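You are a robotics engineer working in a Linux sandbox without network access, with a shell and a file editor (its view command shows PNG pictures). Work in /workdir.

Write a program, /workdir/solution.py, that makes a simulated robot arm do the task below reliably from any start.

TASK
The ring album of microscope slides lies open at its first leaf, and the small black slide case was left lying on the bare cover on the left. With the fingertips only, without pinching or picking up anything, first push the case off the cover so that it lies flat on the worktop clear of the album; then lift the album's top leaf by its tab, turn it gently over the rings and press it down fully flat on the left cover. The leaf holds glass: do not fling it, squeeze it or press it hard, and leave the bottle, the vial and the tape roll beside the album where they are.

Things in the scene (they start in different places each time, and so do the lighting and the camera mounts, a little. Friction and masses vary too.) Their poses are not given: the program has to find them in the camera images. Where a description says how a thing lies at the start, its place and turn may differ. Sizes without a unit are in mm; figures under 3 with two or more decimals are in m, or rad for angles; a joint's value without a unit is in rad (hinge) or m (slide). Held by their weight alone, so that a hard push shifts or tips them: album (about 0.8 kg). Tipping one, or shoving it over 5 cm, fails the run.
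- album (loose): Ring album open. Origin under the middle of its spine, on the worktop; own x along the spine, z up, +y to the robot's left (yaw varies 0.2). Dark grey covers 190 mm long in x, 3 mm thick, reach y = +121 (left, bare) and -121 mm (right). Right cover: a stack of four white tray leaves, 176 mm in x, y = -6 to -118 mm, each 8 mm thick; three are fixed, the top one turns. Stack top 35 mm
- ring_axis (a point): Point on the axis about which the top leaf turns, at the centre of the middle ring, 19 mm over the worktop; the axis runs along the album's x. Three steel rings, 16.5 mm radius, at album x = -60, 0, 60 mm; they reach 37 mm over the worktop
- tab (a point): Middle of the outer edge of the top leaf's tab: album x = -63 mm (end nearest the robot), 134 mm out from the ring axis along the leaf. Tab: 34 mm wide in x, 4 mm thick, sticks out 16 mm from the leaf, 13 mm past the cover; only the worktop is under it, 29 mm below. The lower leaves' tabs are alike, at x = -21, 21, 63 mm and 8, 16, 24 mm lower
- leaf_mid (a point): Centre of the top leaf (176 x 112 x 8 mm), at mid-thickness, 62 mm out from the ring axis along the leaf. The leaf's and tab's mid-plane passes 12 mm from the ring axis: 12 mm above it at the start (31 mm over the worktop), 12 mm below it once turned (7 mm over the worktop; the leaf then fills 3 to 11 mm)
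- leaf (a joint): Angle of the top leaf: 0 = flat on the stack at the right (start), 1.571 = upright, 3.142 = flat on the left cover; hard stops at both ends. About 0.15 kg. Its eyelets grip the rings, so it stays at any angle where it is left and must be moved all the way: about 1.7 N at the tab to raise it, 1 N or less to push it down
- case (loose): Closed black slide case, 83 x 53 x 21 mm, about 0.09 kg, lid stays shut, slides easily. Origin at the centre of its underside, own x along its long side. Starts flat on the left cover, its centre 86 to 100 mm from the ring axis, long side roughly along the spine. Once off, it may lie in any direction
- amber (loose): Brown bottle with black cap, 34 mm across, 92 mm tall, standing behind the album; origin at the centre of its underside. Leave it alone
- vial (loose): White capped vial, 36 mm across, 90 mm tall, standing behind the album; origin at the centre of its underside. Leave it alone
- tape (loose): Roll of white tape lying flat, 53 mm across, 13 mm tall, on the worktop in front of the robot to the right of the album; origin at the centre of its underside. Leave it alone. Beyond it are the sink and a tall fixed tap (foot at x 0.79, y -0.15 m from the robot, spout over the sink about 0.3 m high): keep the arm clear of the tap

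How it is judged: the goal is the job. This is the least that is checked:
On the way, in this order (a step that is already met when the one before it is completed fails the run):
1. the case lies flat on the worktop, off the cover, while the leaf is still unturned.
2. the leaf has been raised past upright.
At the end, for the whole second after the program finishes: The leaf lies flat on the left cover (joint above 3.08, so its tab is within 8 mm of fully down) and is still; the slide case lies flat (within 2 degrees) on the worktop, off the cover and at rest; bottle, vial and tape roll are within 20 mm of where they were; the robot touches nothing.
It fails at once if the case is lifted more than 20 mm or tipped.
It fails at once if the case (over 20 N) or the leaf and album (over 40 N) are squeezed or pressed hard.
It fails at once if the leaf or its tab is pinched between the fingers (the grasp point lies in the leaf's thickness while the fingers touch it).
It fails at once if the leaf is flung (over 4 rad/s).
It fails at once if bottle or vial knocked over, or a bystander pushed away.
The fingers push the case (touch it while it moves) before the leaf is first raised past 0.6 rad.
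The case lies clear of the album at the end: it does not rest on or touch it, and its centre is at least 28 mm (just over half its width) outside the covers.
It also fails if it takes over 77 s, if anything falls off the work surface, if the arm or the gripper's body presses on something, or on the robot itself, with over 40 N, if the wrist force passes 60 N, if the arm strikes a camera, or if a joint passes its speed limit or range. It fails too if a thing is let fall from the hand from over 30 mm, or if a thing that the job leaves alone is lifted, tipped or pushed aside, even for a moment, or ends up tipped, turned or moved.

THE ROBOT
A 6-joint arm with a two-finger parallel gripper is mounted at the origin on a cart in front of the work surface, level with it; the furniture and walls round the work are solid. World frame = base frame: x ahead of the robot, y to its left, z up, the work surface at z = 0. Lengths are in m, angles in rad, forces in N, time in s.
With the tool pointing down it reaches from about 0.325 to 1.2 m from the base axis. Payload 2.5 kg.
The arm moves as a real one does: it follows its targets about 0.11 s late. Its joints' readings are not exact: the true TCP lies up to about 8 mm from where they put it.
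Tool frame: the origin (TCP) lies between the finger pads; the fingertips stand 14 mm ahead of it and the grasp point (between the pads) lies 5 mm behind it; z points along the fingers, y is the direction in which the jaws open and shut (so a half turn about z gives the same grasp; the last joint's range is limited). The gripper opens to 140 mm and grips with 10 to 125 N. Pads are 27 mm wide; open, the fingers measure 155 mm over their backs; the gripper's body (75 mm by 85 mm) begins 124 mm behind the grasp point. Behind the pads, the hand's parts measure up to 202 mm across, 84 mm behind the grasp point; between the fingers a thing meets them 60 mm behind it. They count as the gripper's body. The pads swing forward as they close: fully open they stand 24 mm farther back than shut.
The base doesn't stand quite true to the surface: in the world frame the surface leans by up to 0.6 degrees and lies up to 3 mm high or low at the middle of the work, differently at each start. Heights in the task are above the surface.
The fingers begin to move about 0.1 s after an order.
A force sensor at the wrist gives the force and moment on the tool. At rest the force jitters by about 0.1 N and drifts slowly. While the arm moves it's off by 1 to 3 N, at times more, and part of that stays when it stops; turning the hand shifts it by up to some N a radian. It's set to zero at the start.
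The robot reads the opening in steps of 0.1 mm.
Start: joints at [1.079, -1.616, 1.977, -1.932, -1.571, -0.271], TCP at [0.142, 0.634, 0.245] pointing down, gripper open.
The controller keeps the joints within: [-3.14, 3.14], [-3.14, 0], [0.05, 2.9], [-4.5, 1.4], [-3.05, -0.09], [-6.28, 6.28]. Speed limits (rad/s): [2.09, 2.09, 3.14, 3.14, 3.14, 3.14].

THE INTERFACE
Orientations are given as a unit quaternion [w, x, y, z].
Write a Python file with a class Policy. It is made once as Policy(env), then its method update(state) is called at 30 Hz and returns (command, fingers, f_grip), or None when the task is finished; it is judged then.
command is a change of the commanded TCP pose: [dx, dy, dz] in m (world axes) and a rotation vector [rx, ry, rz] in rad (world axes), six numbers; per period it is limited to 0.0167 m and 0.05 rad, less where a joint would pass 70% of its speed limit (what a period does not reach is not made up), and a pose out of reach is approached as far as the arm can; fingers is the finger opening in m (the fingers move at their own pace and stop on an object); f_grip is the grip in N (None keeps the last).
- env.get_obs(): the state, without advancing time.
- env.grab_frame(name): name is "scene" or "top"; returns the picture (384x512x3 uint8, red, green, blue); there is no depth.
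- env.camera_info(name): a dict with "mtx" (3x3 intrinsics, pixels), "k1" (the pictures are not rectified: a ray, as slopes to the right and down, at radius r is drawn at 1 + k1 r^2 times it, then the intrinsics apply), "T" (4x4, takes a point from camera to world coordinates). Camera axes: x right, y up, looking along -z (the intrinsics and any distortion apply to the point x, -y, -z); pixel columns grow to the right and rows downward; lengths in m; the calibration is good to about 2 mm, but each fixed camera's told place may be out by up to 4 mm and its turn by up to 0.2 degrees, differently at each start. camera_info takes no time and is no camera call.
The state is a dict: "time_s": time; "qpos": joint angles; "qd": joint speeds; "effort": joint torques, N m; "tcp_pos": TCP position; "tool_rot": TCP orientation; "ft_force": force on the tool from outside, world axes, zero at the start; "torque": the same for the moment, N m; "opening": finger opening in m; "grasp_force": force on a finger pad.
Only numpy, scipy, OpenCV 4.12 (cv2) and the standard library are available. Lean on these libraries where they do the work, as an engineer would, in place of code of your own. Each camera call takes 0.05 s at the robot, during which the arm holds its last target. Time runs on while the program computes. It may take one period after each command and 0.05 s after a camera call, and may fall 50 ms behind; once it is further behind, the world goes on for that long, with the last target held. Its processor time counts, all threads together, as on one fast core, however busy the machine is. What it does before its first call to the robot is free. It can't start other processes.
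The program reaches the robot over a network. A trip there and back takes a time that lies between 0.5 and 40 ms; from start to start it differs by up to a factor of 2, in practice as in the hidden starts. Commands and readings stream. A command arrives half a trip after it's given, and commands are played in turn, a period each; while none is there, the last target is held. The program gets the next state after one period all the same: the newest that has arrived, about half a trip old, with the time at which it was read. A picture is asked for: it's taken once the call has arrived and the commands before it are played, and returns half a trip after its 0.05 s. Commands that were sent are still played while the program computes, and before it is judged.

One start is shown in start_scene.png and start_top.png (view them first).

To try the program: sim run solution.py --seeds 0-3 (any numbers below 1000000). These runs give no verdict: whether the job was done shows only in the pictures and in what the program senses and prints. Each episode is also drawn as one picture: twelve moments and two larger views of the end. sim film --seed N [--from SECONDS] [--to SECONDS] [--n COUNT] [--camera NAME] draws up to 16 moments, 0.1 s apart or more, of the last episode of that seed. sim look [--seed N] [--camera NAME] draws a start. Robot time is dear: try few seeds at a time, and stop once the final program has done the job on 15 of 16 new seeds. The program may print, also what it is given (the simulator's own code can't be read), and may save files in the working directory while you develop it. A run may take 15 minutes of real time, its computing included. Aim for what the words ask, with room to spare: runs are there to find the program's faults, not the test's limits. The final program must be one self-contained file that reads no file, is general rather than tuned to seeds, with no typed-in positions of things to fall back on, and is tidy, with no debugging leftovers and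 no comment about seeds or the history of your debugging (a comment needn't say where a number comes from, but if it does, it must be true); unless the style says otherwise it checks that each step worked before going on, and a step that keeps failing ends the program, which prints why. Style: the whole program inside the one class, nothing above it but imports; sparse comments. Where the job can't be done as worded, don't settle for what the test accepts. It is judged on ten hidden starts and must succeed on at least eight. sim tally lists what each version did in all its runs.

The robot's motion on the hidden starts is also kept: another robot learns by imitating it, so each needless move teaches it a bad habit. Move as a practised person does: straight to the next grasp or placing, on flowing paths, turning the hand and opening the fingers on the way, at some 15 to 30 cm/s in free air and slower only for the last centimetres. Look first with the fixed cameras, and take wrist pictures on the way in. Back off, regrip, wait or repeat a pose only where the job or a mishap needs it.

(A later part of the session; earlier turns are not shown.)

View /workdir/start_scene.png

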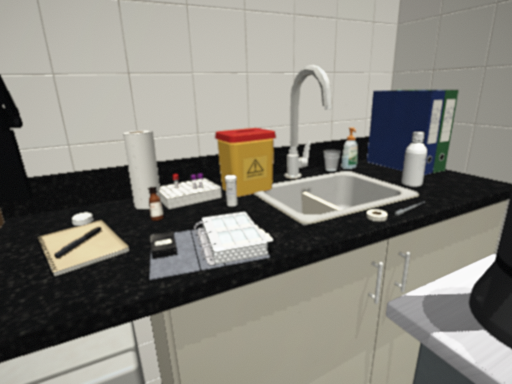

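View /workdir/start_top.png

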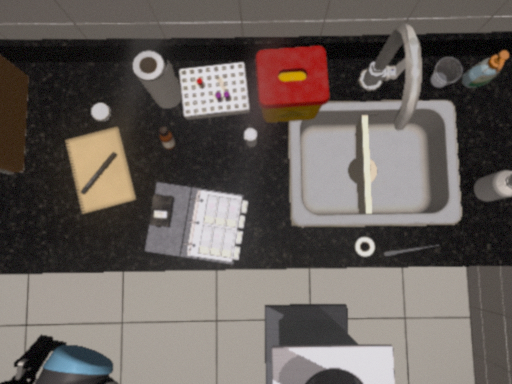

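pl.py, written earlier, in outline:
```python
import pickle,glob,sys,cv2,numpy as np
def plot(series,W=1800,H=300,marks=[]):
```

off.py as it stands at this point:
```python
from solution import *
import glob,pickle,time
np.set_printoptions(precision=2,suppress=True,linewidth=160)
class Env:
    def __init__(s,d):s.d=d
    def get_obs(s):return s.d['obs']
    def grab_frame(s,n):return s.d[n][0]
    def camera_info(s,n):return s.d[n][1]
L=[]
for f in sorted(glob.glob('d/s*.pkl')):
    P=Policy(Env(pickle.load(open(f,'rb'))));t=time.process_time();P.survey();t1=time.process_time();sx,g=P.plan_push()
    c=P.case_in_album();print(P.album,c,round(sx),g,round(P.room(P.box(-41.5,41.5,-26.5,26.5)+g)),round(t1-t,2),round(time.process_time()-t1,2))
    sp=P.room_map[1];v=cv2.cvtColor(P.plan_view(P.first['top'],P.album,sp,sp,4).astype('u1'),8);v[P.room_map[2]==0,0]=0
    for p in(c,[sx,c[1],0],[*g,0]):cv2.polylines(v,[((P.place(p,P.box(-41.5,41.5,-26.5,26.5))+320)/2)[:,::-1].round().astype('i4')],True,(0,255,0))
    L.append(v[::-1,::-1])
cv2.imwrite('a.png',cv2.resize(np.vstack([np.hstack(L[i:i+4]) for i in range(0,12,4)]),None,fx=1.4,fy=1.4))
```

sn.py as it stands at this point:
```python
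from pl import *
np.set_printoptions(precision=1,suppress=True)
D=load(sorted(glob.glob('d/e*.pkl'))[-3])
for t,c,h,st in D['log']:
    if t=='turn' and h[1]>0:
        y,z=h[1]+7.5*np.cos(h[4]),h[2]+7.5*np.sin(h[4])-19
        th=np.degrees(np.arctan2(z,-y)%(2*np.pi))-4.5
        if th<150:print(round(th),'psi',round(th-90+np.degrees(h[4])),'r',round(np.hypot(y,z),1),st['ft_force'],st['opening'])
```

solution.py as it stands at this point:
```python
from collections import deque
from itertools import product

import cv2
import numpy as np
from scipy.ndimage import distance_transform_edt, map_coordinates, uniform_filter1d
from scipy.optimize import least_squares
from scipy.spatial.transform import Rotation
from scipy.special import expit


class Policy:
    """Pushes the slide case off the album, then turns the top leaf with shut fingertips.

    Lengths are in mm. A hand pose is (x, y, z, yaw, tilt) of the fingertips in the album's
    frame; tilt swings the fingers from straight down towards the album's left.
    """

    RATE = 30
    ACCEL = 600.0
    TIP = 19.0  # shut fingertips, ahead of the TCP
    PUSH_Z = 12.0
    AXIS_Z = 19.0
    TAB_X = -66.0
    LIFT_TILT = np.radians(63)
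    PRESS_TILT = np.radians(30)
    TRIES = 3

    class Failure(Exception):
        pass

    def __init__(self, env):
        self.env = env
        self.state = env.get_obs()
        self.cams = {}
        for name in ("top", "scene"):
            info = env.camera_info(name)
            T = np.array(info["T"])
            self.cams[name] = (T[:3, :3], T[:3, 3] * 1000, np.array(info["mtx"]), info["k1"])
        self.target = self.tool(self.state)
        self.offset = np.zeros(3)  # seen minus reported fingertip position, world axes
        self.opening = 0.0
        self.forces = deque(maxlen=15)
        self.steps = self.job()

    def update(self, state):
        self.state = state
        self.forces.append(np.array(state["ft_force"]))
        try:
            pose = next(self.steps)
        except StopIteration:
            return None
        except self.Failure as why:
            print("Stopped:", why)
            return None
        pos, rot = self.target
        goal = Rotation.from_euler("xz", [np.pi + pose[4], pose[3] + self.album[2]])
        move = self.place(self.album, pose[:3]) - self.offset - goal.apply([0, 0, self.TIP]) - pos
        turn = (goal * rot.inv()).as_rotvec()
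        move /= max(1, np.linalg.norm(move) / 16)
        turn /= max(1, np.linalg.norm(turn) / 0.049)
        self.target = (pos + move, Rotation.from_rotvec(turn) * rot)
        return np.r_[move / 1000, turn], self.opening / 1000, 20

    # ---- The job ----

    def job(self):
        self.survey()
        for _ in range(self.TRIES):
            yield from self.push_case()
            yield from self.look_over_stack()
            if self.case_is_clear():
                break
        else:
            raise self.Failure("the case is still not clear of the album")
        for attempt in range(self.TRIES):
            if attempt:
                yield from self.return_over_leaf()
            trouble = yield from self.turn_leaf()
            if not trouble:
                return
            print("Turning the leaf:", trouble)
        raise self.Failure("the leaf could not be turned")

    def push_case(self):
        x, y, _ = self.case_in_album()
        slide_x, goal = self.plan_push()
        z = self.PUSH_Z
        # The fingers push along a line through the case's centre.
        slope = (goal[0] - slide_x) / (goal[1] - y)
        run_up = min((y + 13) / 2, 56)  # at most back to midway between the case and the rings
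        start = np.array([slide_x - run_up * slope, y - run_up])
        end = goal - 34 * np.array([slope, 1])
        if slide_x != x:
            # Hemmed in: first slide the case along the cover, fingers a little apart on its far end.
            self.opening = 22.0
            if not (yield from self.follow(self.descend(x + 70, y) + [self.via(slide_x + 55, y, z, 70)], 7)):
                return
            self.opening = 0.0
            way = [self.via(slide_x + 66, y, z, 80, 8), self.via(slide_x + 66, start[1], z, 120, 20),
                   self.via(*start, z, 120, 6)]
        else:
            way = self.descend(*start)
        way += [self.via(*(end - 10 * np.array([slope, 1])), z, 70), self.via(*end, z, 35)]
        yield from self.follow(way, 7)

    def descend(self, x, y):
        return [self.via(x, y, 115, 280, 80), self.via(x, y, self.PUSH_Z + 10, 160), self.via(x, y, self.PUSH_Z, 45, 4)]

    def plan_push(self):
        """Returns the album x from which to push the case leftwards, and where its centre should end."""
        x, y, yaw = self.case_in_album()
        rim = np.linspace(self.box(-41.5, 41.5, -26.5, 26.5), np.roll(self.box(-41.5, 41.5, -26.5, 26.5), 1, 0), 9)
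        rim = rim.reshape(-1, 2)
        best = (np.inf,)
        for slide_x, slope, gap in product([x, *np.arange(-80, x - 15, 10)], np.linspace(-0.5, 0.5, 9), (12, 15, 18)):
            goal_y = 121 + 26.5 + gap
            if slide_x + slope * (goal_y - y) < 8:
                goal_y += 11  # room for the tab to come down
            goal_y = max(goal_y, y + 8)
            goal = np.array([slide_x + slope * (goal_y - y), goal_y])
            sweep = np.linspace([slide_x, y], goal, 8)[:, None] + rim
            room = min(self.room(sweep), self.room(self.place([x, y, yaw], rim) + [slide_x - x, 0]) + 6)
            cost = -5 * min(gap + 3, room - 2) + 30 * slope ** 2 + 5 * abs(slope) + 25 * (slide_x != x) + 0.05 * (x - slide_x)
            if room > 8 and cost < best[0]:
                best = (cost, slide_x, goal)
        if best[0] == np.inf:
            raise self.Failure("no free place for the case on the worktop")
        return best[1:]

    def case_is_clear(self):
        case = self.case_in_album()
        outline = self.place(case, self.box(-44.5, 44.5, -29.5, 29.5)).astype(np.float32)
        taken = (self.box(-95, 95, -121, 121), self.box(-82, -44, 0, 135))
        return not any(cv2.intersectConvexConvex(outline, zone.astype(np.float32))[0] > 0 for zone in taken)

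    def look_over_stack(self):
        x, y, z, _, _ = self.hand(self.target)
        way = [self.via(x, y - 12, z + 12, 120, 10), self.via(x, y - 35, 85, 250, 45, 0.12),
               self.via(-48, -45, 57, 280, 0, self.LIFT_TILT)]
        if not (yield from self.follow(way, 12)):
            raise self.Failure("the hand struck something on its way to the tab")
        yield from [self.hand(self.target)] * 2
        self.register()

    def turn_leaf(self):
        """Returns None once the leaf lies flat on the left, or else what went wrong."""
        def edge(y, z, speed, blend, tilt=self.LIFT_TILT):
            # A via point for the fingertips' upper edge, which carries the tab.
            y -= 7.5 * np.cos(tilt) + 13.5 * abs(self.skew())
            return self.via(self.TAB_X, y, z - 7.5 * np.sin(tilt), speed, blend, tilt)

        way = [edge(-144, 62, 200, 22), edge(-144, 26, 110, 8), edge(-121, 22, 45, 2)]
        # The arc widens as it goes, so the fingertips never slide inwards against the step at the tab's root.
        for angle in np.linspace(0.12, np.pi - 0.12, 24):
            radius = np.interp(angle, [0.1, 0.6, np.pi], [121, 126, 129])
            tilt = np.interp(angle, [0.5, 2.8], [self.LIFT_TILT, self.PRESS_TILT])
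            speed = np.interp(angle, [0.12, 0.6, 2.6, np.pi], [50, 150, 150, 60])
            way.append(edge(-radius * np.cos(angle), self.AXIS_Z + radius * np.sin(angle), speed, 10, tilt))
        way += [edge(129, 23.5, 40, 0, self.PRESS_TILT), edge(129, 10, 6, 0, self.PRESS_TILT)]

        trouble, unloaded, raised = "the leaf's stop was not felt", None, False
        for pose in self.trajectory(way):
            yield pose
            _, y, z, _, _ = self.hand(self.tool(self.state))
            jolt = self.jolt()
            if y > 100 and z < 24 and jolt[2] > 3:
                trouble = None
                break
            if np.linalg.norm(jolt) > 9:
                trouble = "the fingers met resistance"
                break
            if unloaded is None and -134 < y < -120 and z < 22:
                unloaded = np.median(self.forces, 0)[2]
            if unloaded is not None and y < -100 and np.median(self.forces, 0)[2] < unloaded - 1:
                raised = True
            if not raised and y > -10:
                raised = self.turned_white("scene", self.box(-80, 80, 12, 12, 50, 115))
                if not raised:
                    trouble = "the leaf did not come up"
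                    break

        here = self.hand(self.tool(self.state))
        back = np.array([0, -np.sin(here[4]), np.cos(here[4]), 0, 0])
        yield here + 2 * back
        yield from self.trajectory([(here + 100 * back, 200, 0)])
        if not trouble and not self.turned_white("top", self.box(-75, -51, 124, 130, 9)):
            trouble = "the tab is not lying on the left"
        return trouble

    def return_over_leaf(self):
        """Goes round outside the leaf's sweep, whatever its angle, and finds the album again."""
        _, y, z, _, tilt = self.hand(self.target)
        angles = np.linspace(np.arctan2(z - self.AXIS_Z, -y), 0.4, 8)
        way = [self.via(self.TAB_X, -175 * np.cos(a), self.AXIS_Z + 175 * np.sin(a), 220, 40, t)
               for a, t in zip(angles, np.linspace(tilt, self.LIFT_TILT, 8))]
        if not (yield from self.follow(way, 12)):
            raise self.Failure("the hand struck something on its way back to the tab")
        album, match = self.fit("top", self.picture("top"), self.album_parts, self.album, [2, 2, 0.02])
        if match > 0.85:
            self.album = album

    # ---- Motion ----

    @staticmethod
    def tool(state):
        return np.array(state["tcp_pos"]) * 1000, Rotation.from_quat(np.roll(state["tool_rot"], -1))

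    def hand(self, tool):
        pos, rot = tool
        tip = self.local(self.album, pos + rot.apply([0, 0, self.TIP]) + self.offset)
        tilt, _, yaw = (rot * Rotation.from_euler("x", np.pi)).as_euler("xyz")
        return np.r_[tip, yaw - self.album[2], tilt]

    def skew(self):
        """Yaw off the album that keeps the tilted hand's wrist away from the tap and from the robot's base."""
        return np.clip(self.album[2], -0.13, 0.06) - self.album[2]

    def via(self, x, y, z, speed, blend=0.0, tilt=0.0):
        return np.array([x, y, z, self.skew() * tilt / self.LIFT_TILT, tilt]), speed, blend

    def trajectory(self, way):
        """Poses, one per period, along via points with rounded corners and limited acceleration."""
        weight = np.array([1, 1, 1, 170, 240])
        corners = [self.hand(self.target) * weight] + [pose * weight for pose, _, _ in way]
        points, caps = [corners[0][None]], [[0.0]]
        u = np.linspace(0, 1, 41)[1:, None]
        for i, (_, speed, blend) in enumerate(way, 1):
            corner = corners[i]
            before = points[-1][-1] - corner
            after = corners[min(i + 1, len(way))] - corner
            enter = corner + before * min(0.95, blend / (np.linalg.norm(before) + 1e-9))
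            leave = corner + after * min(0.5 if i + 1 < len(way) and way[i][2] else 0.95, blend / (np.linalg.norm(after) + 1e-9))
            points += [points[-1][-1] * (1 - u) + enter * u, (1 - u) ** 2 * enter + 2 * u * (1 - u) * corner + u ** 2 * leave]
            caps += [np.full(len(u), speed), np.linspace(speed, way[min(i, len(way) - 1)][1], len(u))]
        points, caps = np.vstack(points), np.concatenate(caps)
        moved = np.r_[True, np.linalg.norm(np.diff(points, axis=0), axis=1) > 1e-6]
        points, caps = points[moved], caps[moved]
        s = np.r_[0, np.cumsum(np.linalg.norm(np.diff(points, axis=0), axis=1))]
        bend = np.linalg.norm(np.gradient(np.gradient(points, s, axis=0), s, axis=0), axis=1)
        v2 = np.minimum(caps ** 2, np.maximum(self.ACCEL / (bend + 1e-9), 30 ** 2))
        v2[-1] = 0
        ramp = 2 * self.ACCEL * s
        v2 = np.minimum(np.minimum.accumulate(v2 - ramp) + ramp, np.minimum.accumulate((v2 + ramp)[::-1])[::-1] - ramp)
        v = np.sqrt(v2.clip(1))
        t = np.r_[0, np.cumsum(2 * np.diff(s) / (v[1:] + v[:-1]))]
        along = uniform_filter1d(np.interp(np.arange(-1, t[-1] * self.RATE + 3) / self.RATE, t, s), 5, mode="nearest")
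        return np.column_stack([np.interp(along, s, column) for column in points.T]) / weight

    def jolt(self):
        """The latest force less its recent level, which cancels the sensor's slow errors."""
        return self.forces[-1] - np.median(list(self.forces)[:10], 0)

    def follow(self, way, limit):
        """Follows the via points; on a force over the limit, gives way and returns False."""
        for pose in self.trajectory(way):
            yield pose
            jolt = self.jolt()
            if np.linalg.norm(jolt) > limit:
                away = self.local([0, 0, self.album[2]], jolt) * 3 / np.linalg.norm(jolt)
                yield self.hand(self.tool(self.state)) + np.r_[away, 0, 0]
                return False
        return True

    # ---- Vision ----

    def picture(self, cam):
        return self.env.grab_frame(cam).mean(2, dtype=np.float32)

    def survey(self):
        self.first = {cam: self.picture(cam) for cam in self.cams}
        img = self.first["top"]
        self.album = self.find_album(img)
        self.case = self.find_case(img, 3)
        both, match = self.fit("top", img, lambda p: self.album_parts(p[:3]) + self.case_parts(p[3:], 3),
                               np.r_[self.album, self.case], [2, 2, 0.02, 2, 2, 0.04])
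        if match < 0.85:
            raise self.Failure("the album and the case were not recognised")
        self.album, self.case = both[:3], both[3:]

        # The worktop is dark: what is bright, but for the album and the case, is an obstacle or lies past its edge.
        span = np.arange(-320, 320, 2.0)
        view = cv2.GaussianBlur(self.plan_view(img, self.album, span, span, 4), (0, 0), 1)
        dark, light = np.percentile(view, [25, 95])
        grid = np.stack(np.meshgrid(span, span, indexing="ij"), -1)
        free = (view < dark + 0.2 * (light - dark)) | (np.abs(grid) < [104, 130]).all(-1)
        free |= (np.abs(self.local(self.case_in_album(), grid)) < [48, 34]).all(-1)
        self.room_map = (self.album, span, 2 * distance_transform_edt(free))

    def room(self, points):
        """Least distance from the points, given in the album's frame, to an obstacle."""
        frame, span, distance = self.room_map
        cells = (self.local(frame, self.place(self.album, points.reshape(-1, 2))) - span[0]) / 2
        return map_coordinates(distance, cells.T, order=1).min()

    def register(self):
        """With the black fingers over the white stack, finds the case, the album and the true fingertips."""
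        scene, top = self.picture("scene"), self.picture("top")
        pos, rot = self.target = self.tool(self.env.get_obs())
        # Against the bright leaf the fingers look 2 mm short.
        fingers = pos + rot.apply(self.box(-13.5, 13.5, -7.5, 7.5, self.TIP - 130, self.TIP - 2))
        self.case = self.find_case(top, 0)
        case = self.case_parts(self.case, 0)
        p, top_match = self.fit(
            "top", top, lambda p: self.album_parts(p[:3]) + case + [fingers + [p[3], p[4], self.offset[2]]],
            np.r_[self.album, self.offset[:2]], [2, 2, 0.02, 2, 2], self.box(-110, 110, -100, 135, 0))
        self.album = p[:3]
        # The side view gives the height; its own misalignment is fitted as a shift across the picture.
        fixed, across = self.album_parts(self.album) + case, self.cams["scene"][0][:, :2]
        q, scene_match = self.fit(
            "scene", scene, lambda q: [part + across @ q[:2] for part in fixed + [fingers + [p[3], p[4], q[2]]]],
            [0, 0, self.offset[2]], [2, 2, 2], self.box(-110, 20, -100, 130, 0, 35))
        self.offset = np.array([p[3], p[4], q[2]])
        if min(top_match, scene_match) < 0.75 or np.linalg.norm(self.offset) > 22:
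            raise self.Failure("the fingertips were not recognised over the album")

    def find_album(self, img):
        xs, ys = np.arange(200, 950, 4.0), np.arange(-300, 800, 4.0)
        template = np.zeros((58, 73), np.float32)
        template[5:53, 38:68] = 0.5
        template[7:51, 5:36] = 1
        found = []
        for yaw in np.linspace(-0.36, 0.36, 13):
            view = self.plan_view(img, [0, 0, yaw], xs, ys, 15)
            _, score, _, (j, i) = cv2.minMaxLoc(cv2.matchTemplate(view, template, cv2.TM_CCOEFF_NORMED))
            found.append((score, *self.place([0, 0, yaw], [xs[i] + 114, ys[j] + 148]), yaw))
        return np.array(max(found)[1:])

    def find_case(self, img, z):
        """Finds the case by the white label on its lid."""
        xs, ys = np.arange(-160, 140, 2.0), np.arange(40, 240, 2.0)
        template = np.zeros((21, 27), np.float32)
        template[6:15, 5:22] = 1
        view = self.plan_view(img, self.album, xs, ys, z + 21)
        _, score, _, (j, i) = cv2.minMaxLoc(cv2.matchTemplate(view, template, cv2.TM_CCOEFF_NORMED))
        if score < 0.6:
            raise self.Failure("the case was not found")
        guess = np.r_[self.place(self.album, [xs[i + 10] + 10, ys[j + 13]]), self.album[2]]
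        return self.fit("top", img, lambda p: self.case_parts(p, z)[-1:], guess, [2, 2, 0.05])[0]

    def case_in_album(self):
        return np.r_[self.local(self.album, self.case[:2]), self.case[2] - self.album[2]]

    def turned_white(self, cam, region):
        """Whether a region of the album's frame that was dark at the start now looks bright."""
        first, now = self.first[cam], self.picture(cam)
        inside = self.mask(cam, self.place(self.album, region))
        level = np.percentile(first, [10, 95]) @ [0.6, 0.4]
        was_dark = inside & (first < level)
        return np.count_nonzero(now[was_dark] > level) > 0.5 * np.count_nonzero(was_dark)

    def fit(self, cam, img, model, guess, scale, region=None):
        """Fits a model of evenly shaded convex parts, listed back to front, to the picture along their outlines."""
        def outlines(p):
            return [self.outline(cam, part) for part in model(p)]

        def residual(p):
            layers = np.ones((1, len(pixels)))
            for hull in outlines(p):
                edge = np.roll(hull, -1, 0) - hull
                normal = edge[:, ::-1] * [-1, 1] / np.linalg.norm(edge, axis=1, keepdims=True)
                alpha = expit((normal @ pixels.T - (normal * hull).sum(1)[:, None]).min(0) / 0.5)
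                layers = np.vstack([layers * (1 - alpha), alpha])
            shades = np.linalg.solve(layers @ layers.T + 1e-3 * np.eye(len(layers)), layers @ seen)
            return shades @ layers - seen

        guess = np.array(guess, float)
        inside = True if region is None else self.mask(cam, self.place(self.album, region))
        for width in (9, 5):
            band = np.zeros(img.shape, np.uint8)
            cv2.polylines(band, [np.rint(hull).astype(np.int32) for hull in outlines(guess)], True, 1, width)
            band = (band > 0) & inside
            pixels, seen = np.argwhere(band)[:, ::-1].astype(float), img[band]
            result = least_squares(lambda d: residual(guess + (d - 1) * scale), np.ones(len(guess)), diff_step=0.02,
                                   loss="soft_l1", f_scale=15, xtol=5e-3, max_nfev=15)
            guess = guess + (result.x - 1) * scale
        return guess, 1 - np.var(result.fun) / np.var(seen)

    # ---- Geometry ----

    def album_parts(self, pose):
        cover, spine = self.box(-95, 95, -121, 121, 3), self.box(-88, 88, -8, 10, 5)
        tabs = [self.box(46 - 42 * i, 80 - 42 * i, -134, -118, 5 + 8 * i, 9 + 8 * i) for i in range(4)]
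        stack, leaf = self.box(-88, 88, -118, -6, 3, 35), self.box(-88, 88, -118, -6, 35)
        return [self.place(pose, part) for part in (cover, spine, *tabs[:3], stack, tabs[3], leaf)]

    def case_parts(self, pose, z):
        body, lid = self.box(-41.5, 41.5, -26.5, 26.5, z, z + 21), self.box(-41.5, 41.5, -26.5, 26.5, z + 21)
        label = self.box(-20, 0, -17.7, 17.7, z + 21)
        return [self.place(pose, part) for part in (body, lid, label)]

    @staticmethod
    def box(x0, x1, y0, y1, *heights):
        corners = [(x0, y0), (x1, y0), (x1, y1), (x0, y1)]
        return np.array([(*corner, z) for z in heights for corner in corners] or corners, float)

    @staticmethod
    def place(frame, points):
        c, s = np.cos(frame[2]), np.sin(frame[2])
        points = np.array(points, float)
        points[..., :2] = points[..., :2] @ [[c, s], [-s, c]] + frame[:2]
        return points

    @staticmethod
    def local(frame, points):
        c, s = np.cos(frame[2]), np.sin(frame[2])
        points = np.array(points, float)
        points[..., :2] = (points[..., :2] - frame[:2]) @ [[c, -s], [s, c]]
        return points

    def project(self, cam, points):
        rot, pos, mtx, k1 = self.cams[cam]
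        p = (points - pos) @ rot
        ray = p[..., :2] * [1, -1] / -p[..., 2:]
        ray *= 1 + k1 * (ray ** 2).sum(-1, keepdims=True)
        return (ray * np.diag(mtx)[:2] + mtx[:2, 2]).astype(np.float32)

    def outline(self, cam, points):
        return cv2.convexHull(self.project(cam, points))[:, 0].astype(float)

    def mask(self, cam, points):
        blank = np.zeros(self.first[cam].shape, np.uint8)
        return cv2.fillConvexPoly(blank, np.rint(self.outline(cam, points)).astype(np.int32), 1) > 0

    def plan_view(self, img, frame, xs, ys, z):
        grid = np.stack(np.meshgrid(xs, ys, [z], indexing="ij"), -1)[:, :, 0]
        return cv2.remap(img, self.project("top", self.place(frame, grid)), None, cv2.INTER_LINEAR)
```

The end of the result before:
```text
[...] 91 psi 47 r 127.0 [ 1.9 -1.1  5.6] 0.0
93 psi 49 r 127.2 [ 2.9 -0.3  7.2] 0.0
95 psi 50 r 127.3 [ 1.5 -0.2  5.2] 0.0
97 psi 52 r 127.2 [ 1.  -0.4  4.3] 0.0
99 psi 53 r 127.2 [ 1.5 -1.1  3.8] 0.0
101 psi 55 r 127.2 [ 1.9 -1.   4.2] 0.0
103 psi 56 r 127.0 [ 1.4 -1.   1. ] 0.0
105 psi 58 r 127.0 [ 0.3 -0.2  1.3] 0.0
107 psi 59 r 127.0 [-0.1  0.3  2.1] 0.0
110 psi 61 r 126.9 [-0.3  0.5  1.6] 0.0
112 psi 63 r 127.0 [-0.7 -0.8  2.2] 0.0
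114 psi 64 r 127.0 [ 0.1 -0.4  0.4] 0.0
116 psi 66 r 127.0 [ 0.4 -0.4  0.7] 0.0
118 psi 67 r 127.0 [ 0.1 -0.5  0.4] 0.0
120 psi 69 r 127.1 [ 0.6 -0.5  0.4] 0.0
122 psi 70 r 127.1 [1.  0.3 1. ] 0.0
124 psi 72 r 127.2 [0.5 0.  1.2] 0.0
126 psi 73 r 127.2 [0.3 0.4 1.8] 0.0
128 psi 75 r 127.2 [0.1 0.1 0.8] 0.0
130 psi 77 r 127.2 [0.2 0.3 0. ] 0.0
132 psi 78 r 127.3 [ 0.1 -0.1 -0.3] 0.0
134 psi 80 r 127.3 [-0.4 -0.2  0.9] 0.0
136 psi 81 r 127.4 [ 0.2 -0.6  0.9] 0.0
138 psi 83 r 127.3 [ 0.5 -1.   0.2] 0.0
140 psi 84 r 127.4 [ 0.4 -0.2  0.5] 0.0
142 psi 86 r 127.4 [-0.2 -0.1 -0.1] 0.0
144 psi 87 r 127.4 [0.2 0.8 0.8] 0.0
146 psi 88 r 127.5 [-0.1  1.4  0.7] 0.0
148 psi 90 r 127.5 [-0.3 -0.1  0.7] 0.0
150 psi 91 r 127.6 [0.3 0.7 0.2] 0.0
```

```bash
cd /workdir; sed -i "s/if t=='turn' and h\[1\]>0/if t=='turn' and h[1]<40 and (h[1]<-118 or h[2]>70)/; s/if th<150:/if 1:/" sn.py; python3 sn.py; sim film --seed 21 --from 12.6 --to 15.6 --n 16 --camera scene
```

```text
16 psi -11 r 126.4 [-0.1 -0.7  0.4] 0.0
15 psi -12 r 131.2 [ 0.7 -1.1 -0.2] 0.0
14 psi -13 r 135.4 [ 0.2 -1.  -0.2] 0.0
13 psi -14 r 138.9 [ 0.4 -0.4  0.5] 0.0
12 psi -15 r 141.7 [-0.6 -0.9  0.9] 0.0
11 psi -16 r 143.9 [-0.9 -0.3  1.2] 0.0
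9 psi -18 r 145.3 [-0.4 -0.4 -0. ] 0.0
8 psi -19 r 146.1 [-1.1 -0.1 -0. ] 0.0
7 psi -20 r 146.4 [-0.8  0.9 -0.2] 0.0
6 psi -21 r 146.4 [0.3 0.2 0.3] 0.0
4 psi -23 r 146.1 [-0.3  1.1 -0. ] 0.0
3 psi -24 r 145.7 [-0.4  0.5 -0.7] 0.0
2 psi -25 r 145.1 [-0.   0.3 -1.1] 0.0
1 psi -26 r 144.3 [ 0.2  0.1 -0.6] 0.0
0 psi -27 r 143.3 [-0.   0.  -1.2] 0.0
-1 psi -28 r 141.9 [ 0.1  0.4 -0.7] 0.0
-1 psi -28 r 140.4 [ 0.2 -0.1  0.1] 0.0
-2 psi -29 r 138.8 [0.4 0.2 0.4] 0.0
-2 psi -29 r 137.2 [0.  0.4 0. ] 0.0
-2 psi -29 r 135.6 [-0.2  0.3 -0.4] 0.0
-2 psi -29 r 134.1 [-0.3  0.3 -0.4] 0.0
-2 psi -29 r 132.5 [-0.1 -0.1  0.4] 0.0
-2 psi -29 r 131.0 [-0.2  0.3  0.2] 0.0
-3 psi -30 r 129.5 [-0.1  0.7  0.5] 0.0
-3 psi -30 r 128.1 [0.1 0.8 0.9] 0.0
-3 psi -30 r 126.7 [0.  0.5 0.2] 0.0
-3 psi -30 r 125.2 [-0.1 -0.2  0.4] 0.0
-3 psi -30 r 123.9 [ 0.   0.6 -0.4] 0.0
-3 psi -30 r 122.9 [-0.   1.  -0.4] 0.0
-2 psi -29 r 122.2 [-0.   0.8 -0.5] 0.0
-2 psi -29 r 121.8 [0.1 0.5 0. ] 0.0
-1 psi -28 r 121.6 [-0.3  0.2  0. ] 0.0
0 psi -27 r 121.5 [ 0.6  0.6 -1.7] -0.0
1 psi -26 r 121.5 [ 0.1  0.6 -1.7] -0.0
2 psi -25 r 121.6 [ 0.5  0.5 -2. ] -0.0
3 psi -24 r 121.6 [ 0.3  0.4 -1.7] -0.0
4 psi -23 r 121.7 [ 0.1  0.1 -1.9] -0.0
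5 psi -22 r 121.9 [-0.1  0.9 -1.9] -0.0
6 psi -21 r 122.0 [-0.2  0.3 -1.9] -0.0
7 psi -20 r 122.2 [ 0.1  0.9 -1.9] -0.0
8 psi -19 r 122.4 [ 0.3  0.4 -1.6] -0.0
10 psi -17 r 122.7 [-0.7 -0.  -1.9] -0.0
11 psi -16 r 122.9 [-0.3 -0.4 -2.5] -0.0
13 psi -14 r 123.2 [-0.6  1.3 -1.8] -0.0
14 psi -13 r 123.4 [ 0.3  1.  -2.2] -0.0
16 psi -11 r 123.7 [ 0.3  0.9 -2. ] -0.0
18 psi -9 r 124.0 [ 0.7  1.5 -2.5] -0.0
23 psi -4 r 124.9 [ 1.  -0.5 -2.5] -0.0
25 psi -2 r 125.2 [ 0.8  0.  -2.7] -0.0
27 psi -1 r 125.4 [-0.6  0.8 -1.2] -0.0
29 psi 1 r 125.7 [ 0.3 -0.2 -1.8] -0.0
31 psi 2 r 125.8 [ 0.7 -0.6 -2.1] -0.0
33 psi 4 r 125.9 [-0.2 -1.1 -1.7] -0.0
35 psi 6 r 126.0 [-0.  -0.3 -0.3] -0.0
38 psi 7 r 126.0 [-1.3 -0.7 -0.5] -0.0
40 psi 9 r 126.1 [-0.2 -0.8 -0.9] -0.0
42 psi 10 r 126.1 [-0.4 -1.4 -1. ] -0.0
44 psi 12 r 126.1 [-0.8 -2.   0.2] -0.0
46 psi 13 r 126.1 [-1.3 -1.3 -0.3] -0.0
48 psi 15 r 126.1 [-1.5 -1.6 -0.3] -0.0
50 psi 16 r 126.1 [-0.2 -0.9 -1.3] -0.0
52 psi 18 r 126.2 [ 0.4 -0.8 -0.8] -0.0
54 psi 19 r 126.2 [-0.  -0.6 -0.7] -0.0
56 psi 21 r 126.2 [-0.1 -0.7 -1.1] -0.0
58 psi 22 r 126.2 [-0.4 -0.8 -0. ] -0.0
60 psi 24 r 126.2 [-0.6 -0.7 -0.7] -0.0
62 psi 26 r 126.3 [-0.7 -0.9 -1.1] -0.0
64 psi 27 r 126.3 [-0.8 -1.8 -0.2] -0.0
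66 psi 29 r 126.3 [-0.7 -1.2  0.3] -0.0
68 psi 30 r 126.3 [-1.2 -1.8  0.3] -0.0
70 psi 32 r 126.4 [-0.8 -1.7  0.9] -0.0
72 psi 33 r 126.4 [-1.6 -2.   0.9] -0.0
74 psi 35 r 126.4 [-1.  -2.6  1.7] -0.0
77 psi 36 r 126.5 [ 0.2 -1.8  0.6] -0.0
79 psi 38 r 126.4 [ 0.1 -1.7  0.1] -0.0
81 psi 39 r 126.5 [ 0.8 -1.6  0.4] -0.0
83 psi 41 r 126.6 [ 0.4 -0.9  0.8] -0.0
85 psi 43 r 126.6 [ 0.6 -1.4  1. ] -0.0
87 psi 44 r 126.7 [ 1.7 -1.8  2.5] 0.0
89 psi 46 r 126.8 [ 1.7 -0.8  4.5] 0.0
91 psi 47 r 127.0 [ 1.9 -1.1  5.6] 0.0
93 psi 49 r 127.2 [ 2.9 -0.3  7.2] 0.0
95 psi 50 r 127.3 [ 1.5 -0.2  5.2] 0.0
97 psi 52 r 127.2 [ 1.  -0.4  4.3] 0.0
99 psi 53 r 127.2 [ 1.5 -1.1  3.8] 0.0
101 psi 55 r 127.2 [ 1.9 -1.   4.2] 0.0
103 psi 56 r 127.0 [ 1.4 -1.   1. ] 0.0
105 psi 58 r 127.0 [ 0.3 -0.2  1.3] 0.0
picture: /workdir/pics/part_1_21.png
```

```bash
cd /workdir; python3 - <<'E'
s=open('solution.py').read()
def R(a,b):
    global s
    assert s.count(a)==1,a
    s=s.replace(a,b)
R("layers = np.ones((1, len(pixels)))","layers = np.array([np.ones(len(pixels)), backdrop])")
R("""            band = np.zeros(img.shape, np.uint8)
            cv2.polylines(band, [np.rint(hull).astype(np.int32) for hull in outlines(guess)], True, 1, width)
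            band = (band > 0) & inside
            pixels, seen = np.argwhere(band)[:, ::-1].astype(float), img[band]
""","""            hulls = [np.rint(hull).astype(np.int32) for hull in outlines(guess)]
            band = cv2.polylines(np.zeros(img.shape, np.uint8), hulls, True, 1, width)
            covered = band.copy()
            for hull in hulls:
                cv2.fillConvexPoly(covered, hull, 1)
            band = (band > 0) & inside
            pixels, seen = np.argwhere(band)[:, ::-1].astype(float), img[band]
            # The backdrop is carried in from the nearest pixel outside the model.
            nearest = distance_transform_edt(covered, return_distances=False, return_indices=True)
            backdrop = cv2.blur(img, (3, 3))[tuple(nearest[:, band])] / 255
""")
R("""        if match < 0.85:
            raise""","""        if match < 0.7:
            raise""")
R("""        # Against the bright leaf the fingers look 2 mm short.
        fingers = pos + rot.apply(self.box(-13.5, 13.5, -7.5, 7.5, self.TIP - 130, self.TIP - 2))""",
"""        # Against the bright leaf the fingers look 2 mm short and 1.5 mm high.
        fingers = pos + rot.apply(self.box(-13.5, 13.5, -7.5, 7.5, self.TIP - 130, self.TIP - 2)) + [0, 0, 1.5]""")
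R("""        self.album = p[:3]
""","""        # The first picture, free of the arm's shadow, stays the better guide unless the album has moved.
        if np.linalg.norm((p[:3] - self.album) * [1, 1, 100]) > 5:
            self.album = p[:3]
""")
R("< 0.75 or","< 0.65 or")
R("""        level = np.percentile(first, [10, 95]) @ [0.6, 0.4]
        was_dark = inside & (first < level)
        return np.count_nonzero(now[was_dark] > level) > 0.5 * np.count_nonzero(was_dark)
""","""        dark, light = np.percentile(first, [10, 95])
        was_dark = inside & (first < dark + 0.4 * (light - dark))
        return np.count_nonzero((now - first)[was_dark] > 0.15 * (light - dark)) > 0.4 * np.count_nonzero(was_dark)
""")
R("np.linspace(-0.5, 0.5, 9), (12, 15, 18))","np.linspace(-0.36, 0.36, 7), (14, 18, 22, 26))")
R("""            cost = -5 * min(gap + 3, room - 2) + 30 * slope ** 2 + 5 * abs(slope) + 25 * (slide_x != x) + 0.05 * (x - slide_x)
            if room > 8 and cost < best[0]:
                best = (cost, slide_x, goal)
""","""            if room > 10:
                cost = 400 / gap + 400 / min(room, 30) + 15 * abs(slope) + 14 * (slide_x != x) + 0.08 * (x - slide_x)
                if cost < best[0]:
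                    best = (cost, slide_x, goal)
""")
R("end = goal - 34 *","end = goal - 32 *")
R("self.box(-44.5, 44.5, -29.5, 29.5)","self.box(-46.5, 46.5, -31.5, 31.5)")
R("[0.1, 0.6, np.pi], [121, 126, 129])","[0.1, 1.6], [121, 131])")
R("[edge(129, 23.5, 40, 0, self.PRESS_TILT), edge(129, 10, 6, 0, self.PRESS_TILT)]","[edge(131, 25, 40, 0, self.PRESS_TILT), edge(131, 11, 8, 0, self.PRESS_TILT)]")
R("y > 100 and z < 24 and","y > 100 and z < 23 and")
R("self.box(-75, -51, 124, 130, 9)","self.box(-75, -51, 124, 132, 9)")
open('solution.py','w').write(s)
E
cat > o3.py <<'E'
from pl import *
from solution import *
import time
np.set_printoptions(precision=2,suppress=True,linewidth=200)
for f in sorted(glob.glob('d/e*.pkl')):
    D=load(f)
    if 'img' not in D: continue
    I=D['img'];P=Policy.__new__(Policy);P.cams=D['cam'][0];P.offset=np.zeros(3)
    def pics(sub): 
        m={n:im for t,n,im in sub};P.picture=lambda c:m[c].mean(2,dtype='f4')
    q=[];F=P.fit
    def fit(*a):
        r=F(*a);q.append(r[1]);return r
    P.fit=fit;pics(I[:2]);t=time.process_time();P.survey();pl=P.plan_push();print(P.album,P.case_in_album(),round(pl[0]),pl[1],round(P.room(P.box(-41.5,41.5,-26.5,26.5)+pl[1])),end=' ')
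    if 'reg' in D:
        alb,case,off,tool=D['reg'][0];pz=[l[2][2] for l in D['log'] if l[0]=='up']
        P.tool=lambda s:tool;P.env=type('E',(),{'get_obs':lambda s:0})();pics(I[2:4]);P.register()
        tip=tool[0]+tool[1].apply([0,0,19]);d=P.local(P.album,tip+P.offset)-P.local(alb,tip+off)
        print('dtip',d,'press err',pz and round(pz[0]+d[2]-14.75,1),P.case_in_album(),end=' ')
        pics(I[-2:]);print(P.turned_white("top", P.box(-75, -51, 124, 132, 9)),end=' ')
    print(np.array(q),round(time.process_time()-t,2))
E
OMP_NUM_THREADS=1 python3 o3.py; OMP_NUM_THREADS=1 python3 off.py
```

```text
[497.33 368.02  -0.2 ] [20.16 99.2   0.11] -80 [-80.  184.5] 33 dtip [ 0.04  2.65 -2.74] press err 0.8 [-69.68 173.98   0.05] True [0.98 0.97 0.98 0.97 0.96] 0.55
[567.12 296.79   0.09] [-7.62 92.09 -0.02] -8 [ 11.92 173.5 ] 37 dtip [-0.07  2.28 -2.33] press err 1.5 [ -7.91 177.65   0.06] True [0.97 0.97 0.98 0.95 0.95] 0.51
[517.28 346.8   -0.12] [-21.63  90.76  -0.18] -80 [-80.  184.5] 31 dtip [-0.12  2.16 -2.43] press err [] [-73.59 171.97   0.06] True [0.98 0.97 0.98 0.97 0.95] 0.57
[486.98 308.5   -0.03] [-19.62  91.65  -0.14] -20 [-19.62 184.5 ] 30 dtip [-0.12  2.09 -2.25] press err [] [-23.33 167.79   0.05] True [0.98 0.97 0.97 0.97 0.94] 0.54
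[507.29 259.95  -0.09] [29.05 95.55 -0.06] 29 [ 29.05 173.5 ] 73 dtip [ 0.13  2.04 -2.27] press err [] [ 27.5  161.32   0.08] True [0.98 0.97 0.98 0.96 0.95] 0.51
[526.29 279.31  -0.13] [-8.42 98.47  0.13] -8 [ -8.42 184.5 ] 46 dtip [-0.07  2.65 -2.27] press err [] [ -4.59 173.89   0.07] True [0.98 0.97 0.98 0.97 0.92] 0.51
[481.01 333.05  -0.17] [10.49 97.87 -0.09] -50 [-50.  184.5] 33 dtip [ 0.14  0.44 -1.83] press err 0.5 [-40.74 170.27   0.05] True [0.98 0.96 0.98 0.95 0.89] 0.72
[548.68 301.89  -0.04] [-1.37 88.45  0.2 ] -1 [  8.36 169.5 ] 28 dtip [ 1.95  2.59 -1.93] press err -1.7 [ 13.12 157.05   0.05] True [0.97 0.96 0.98 0.86 0.86] 0.7
[486.88 326.77  -0.  ] [  0.68 100.12   0.15] 1 [-19.57 184.5 ] 30 dtip [-0.01  0.34 -1.59] press err 0.0 [-12.23 171.16   0.07] True [0.98 0.98 0.98 0.98 0.95] 0.59
[525.89 332.32  -0.17] [  9.6  100.71  -0.15] -80 [-90.05 184.5 ] 29 dtip [ 0.12  0.41 -1.55] press err 2.7 [-81.31 177.5    0.06] True [0.98 0.97 0.98 0.95 0.96] 0.66
[554.63 317.07  -0.05] [ 5.26 94.19 -0.15] 5 [ 13.82 165.5 ] 21 dtip [ 0.19  0.54 -1.76] press err 2.9 [ 42.89 165.01  -0.18] True [0.98 0.96 0.98 0.95 0.9 ] 0.74
[495.3  234.18  -0.08] [-24.59  88.26   0.14] -25 [-24.59 184.5 ] 81 [0.97 0.94] 0.36
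[567.14 296.78   0.09] [-7.6  92.08 -0.02] -8 [ 11.94 173.5 ] 37 0.35 0.02
[497.33 368.02  -0.2 ] [20.16 99.2   0.11] -80 [-80.  184.5] 33 0.33 0.03
[486.98 308.52  -0.03] [-19.61  91.63  -0.13] -20 [-19.61 184.5 ] 30 0.39 0.02
[528.99 337.71  -0.17] [ 8.36 95.55 -0.18] -80 [-101.35  184.5 ] 34 0.4 0.03
[517.29 346.79  -0.12] [-21.63  90.75  -0.18] -80 [-80.  184.5] 31 0.39 0.02
[531.63 261.5   -0.18] [ 8.75 90.78 -0.13] 9 [  8.75 173.5 ] 60 0.34 0.02
[507.28 259.96  -0.09] [29.09 95.57 -0.06] 29 [ 29.09 173.5 ] 73 0.36 0.04
[526.28 279.3   -0.13] [-8.43 98.5   0.13] -8 [ -8.43 184.5 ] 46 0.37 0.02
[509.82 280.56   0.03] [14.08 99.11  0.18] 14 [ 14.08 173.5 ] 42 0.34 0.02
[533.36 271.95   0.03] [23.08 91.11 -0.05] 23 [ 23.08 173.5 ] 54 0.27 0.02
[498.52 289.49  -0.16] [ 3.75 88.35  0.14] 4 [  3.75 184.5 ] 38 0.29 0.02
[481.21 304.48  -0.19] [-17.25  97.97  -0.14] -17 [-48.4 184.5] 29 0.27 0.01
```

```bash
cd /workdir; python3 - <<'E'
s=open('solution.py').read()
def R(a,b):
    global s
    assert s.count(a)==1,a
    s=s.replace(a,b)
R("""fingers a little apart on its far end.
            self.opening = 22.0
            if not (yield from self.follow(self.descend(x + 70, y) + [self.via(slide_x + 55, y, z, 70)], 7)):
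                return
            self.opening = 0.0
            way = [self.via(slide_x + 66, y, z, 80, 8), self.via(slide_x + 66, start[1], z, 120, 20),
""","""fingers a little apart on its end.
            side = np.sign(x - slide_x)
            self.opening = 22.0
            slid = yield from self.follow(self.descend(x + 72 * side, y) + [self.via(slide_x + 55 * side, y, z, 70)], 7)
            self.opening = 0.0
            if not slid:
                return
            way = [self.via(slide_x + 66 * side, y, z, 80, 8), self.via(slide_x + 66 * side, start[1], z, 120, 20),
""")
R("""        for slide_x, slope, gap in product([x, *np.arange(-80, x - 15, 10)], ""","""        slides = [x] + [to for to in range(-80, 81, 10) if abs(to - x) > 15]
        for slide_x, slope, gap in product(slides, """)
R("0.08 * (x - slide_x)","0.08 * abs(x - slide_x)")
R("""            room = min(self.room(sweep), self.room(self.place([x, y, yaw], rim) + [slide_x - x, 0]) + 6)
""","""            room = min(self.room(sweep), self.room(self.place([slide_x, y, yaw], rim)) + 6)
""")
open('solution.py','w').write(s)
E
cat > syn.py <<'E'
from pl import *
from solution import *
d=pickle.load(open(sorted(glob.glob('d/s*.pkl'))[5],'rb'))
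class Env:
    def get_obs(s):return d['obs']
    def grab_frame(s,n):return d[n][0]
    def camera_info(s,n):return d[n][1]
P=Policy(Env());P.survey();fr,sp,dist=P.room_map
cv2.imwrite('a.png',cv2.resize((dist*4).clip(0,255).astype('u1')[::-1,::-1],None,fx=2,fy=2))
for yaw in(-.2,0,.2):
  for y in(330,350,370):
    out=[]
    for x,cx in product((485,525,570),(-25,30)):
        P.album=np.array([x,y,yaw]);P.case=np.r_[P.place(P.album,[cx,98]),yaw]
        try:
            s,g=P.plan_push();out.append('%4d>%4d,%3d r%2d'%(s,*g,P.room(np.linspace(P.box(-41.5,41.5,-26.5,26.5),np.roll(P.box(-41.5,41.5,-26.5,26.5),1,0),9)+g)))
        except P.Failure: out.append('   ---- none ----')
    print('%4.1f'%yaw,y,' | '.join(out))
E
python3 syn.py
```

View /workdir/a.png

```text
-0.2 330  -24> -56,184 r25 |  -70> -70,184 r36 |  -80>-111,184 r35 |   80> 107,173 r27 |   70>  70,173 r22 |   29>  55,169 r19
-0.2 350  -24> -56,184 r20 |  -70> -70,184 r32 |  -80>-111,184 r30 |  -80>-111,184 r30 |   80> 107,173 r19 |   80> 107,173 r19
-0.2 370  -70> -70,184 r27 |  -70> -70,184 r27 |  -80>-109,180 r27 |  -80>-109,180 r27 |    ---- none ---- |    ---- none ----
 0.0 330  -25> -25,184 r34 |  -20> -20,184 r29 |  -25> -56,184 r26 |  -60> -60,184 r29 |  -80>-111,184 r35 |  -80>-111,184 r35
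 0.0 350  -25> -25,184 r30 |  -30> -30,184 r35 |  -25> -56,184 r22 |  -70> -70,184 r35 |  -80>-111,184 r31 |  -80>-111,184 r31
 0.0 370  -25> -35,184 r35 |  -30> -30,184 r30 |  -70> -70,184 r30 |  -70> -70,184 r30 |  -80>-111,184 r26 |  -80>-111,184 r26
 0.2 330  -24> -14,184 r35 |   30>  20,173 r31 |  -24> -24,184 r36 |  -20> -20,184 r32 |  -24> -56,184 r25 |  -60> -60,184 r28
 0.2 350  -24> -14,184 r34 |   30>  11,173 r34 |  -24> -24,184 r32 |  -30> -30,184 r37 |  -70> -70,184 r33 |  -70> -70,184 r33
 0.2 370  -24> -14,184 r34 |   30>  11,173 r29 |  -24> -24,184 r27 |  -30> -30,184 r32 |  -70> -70,184 r29 |  -70> -70,184 r29
```

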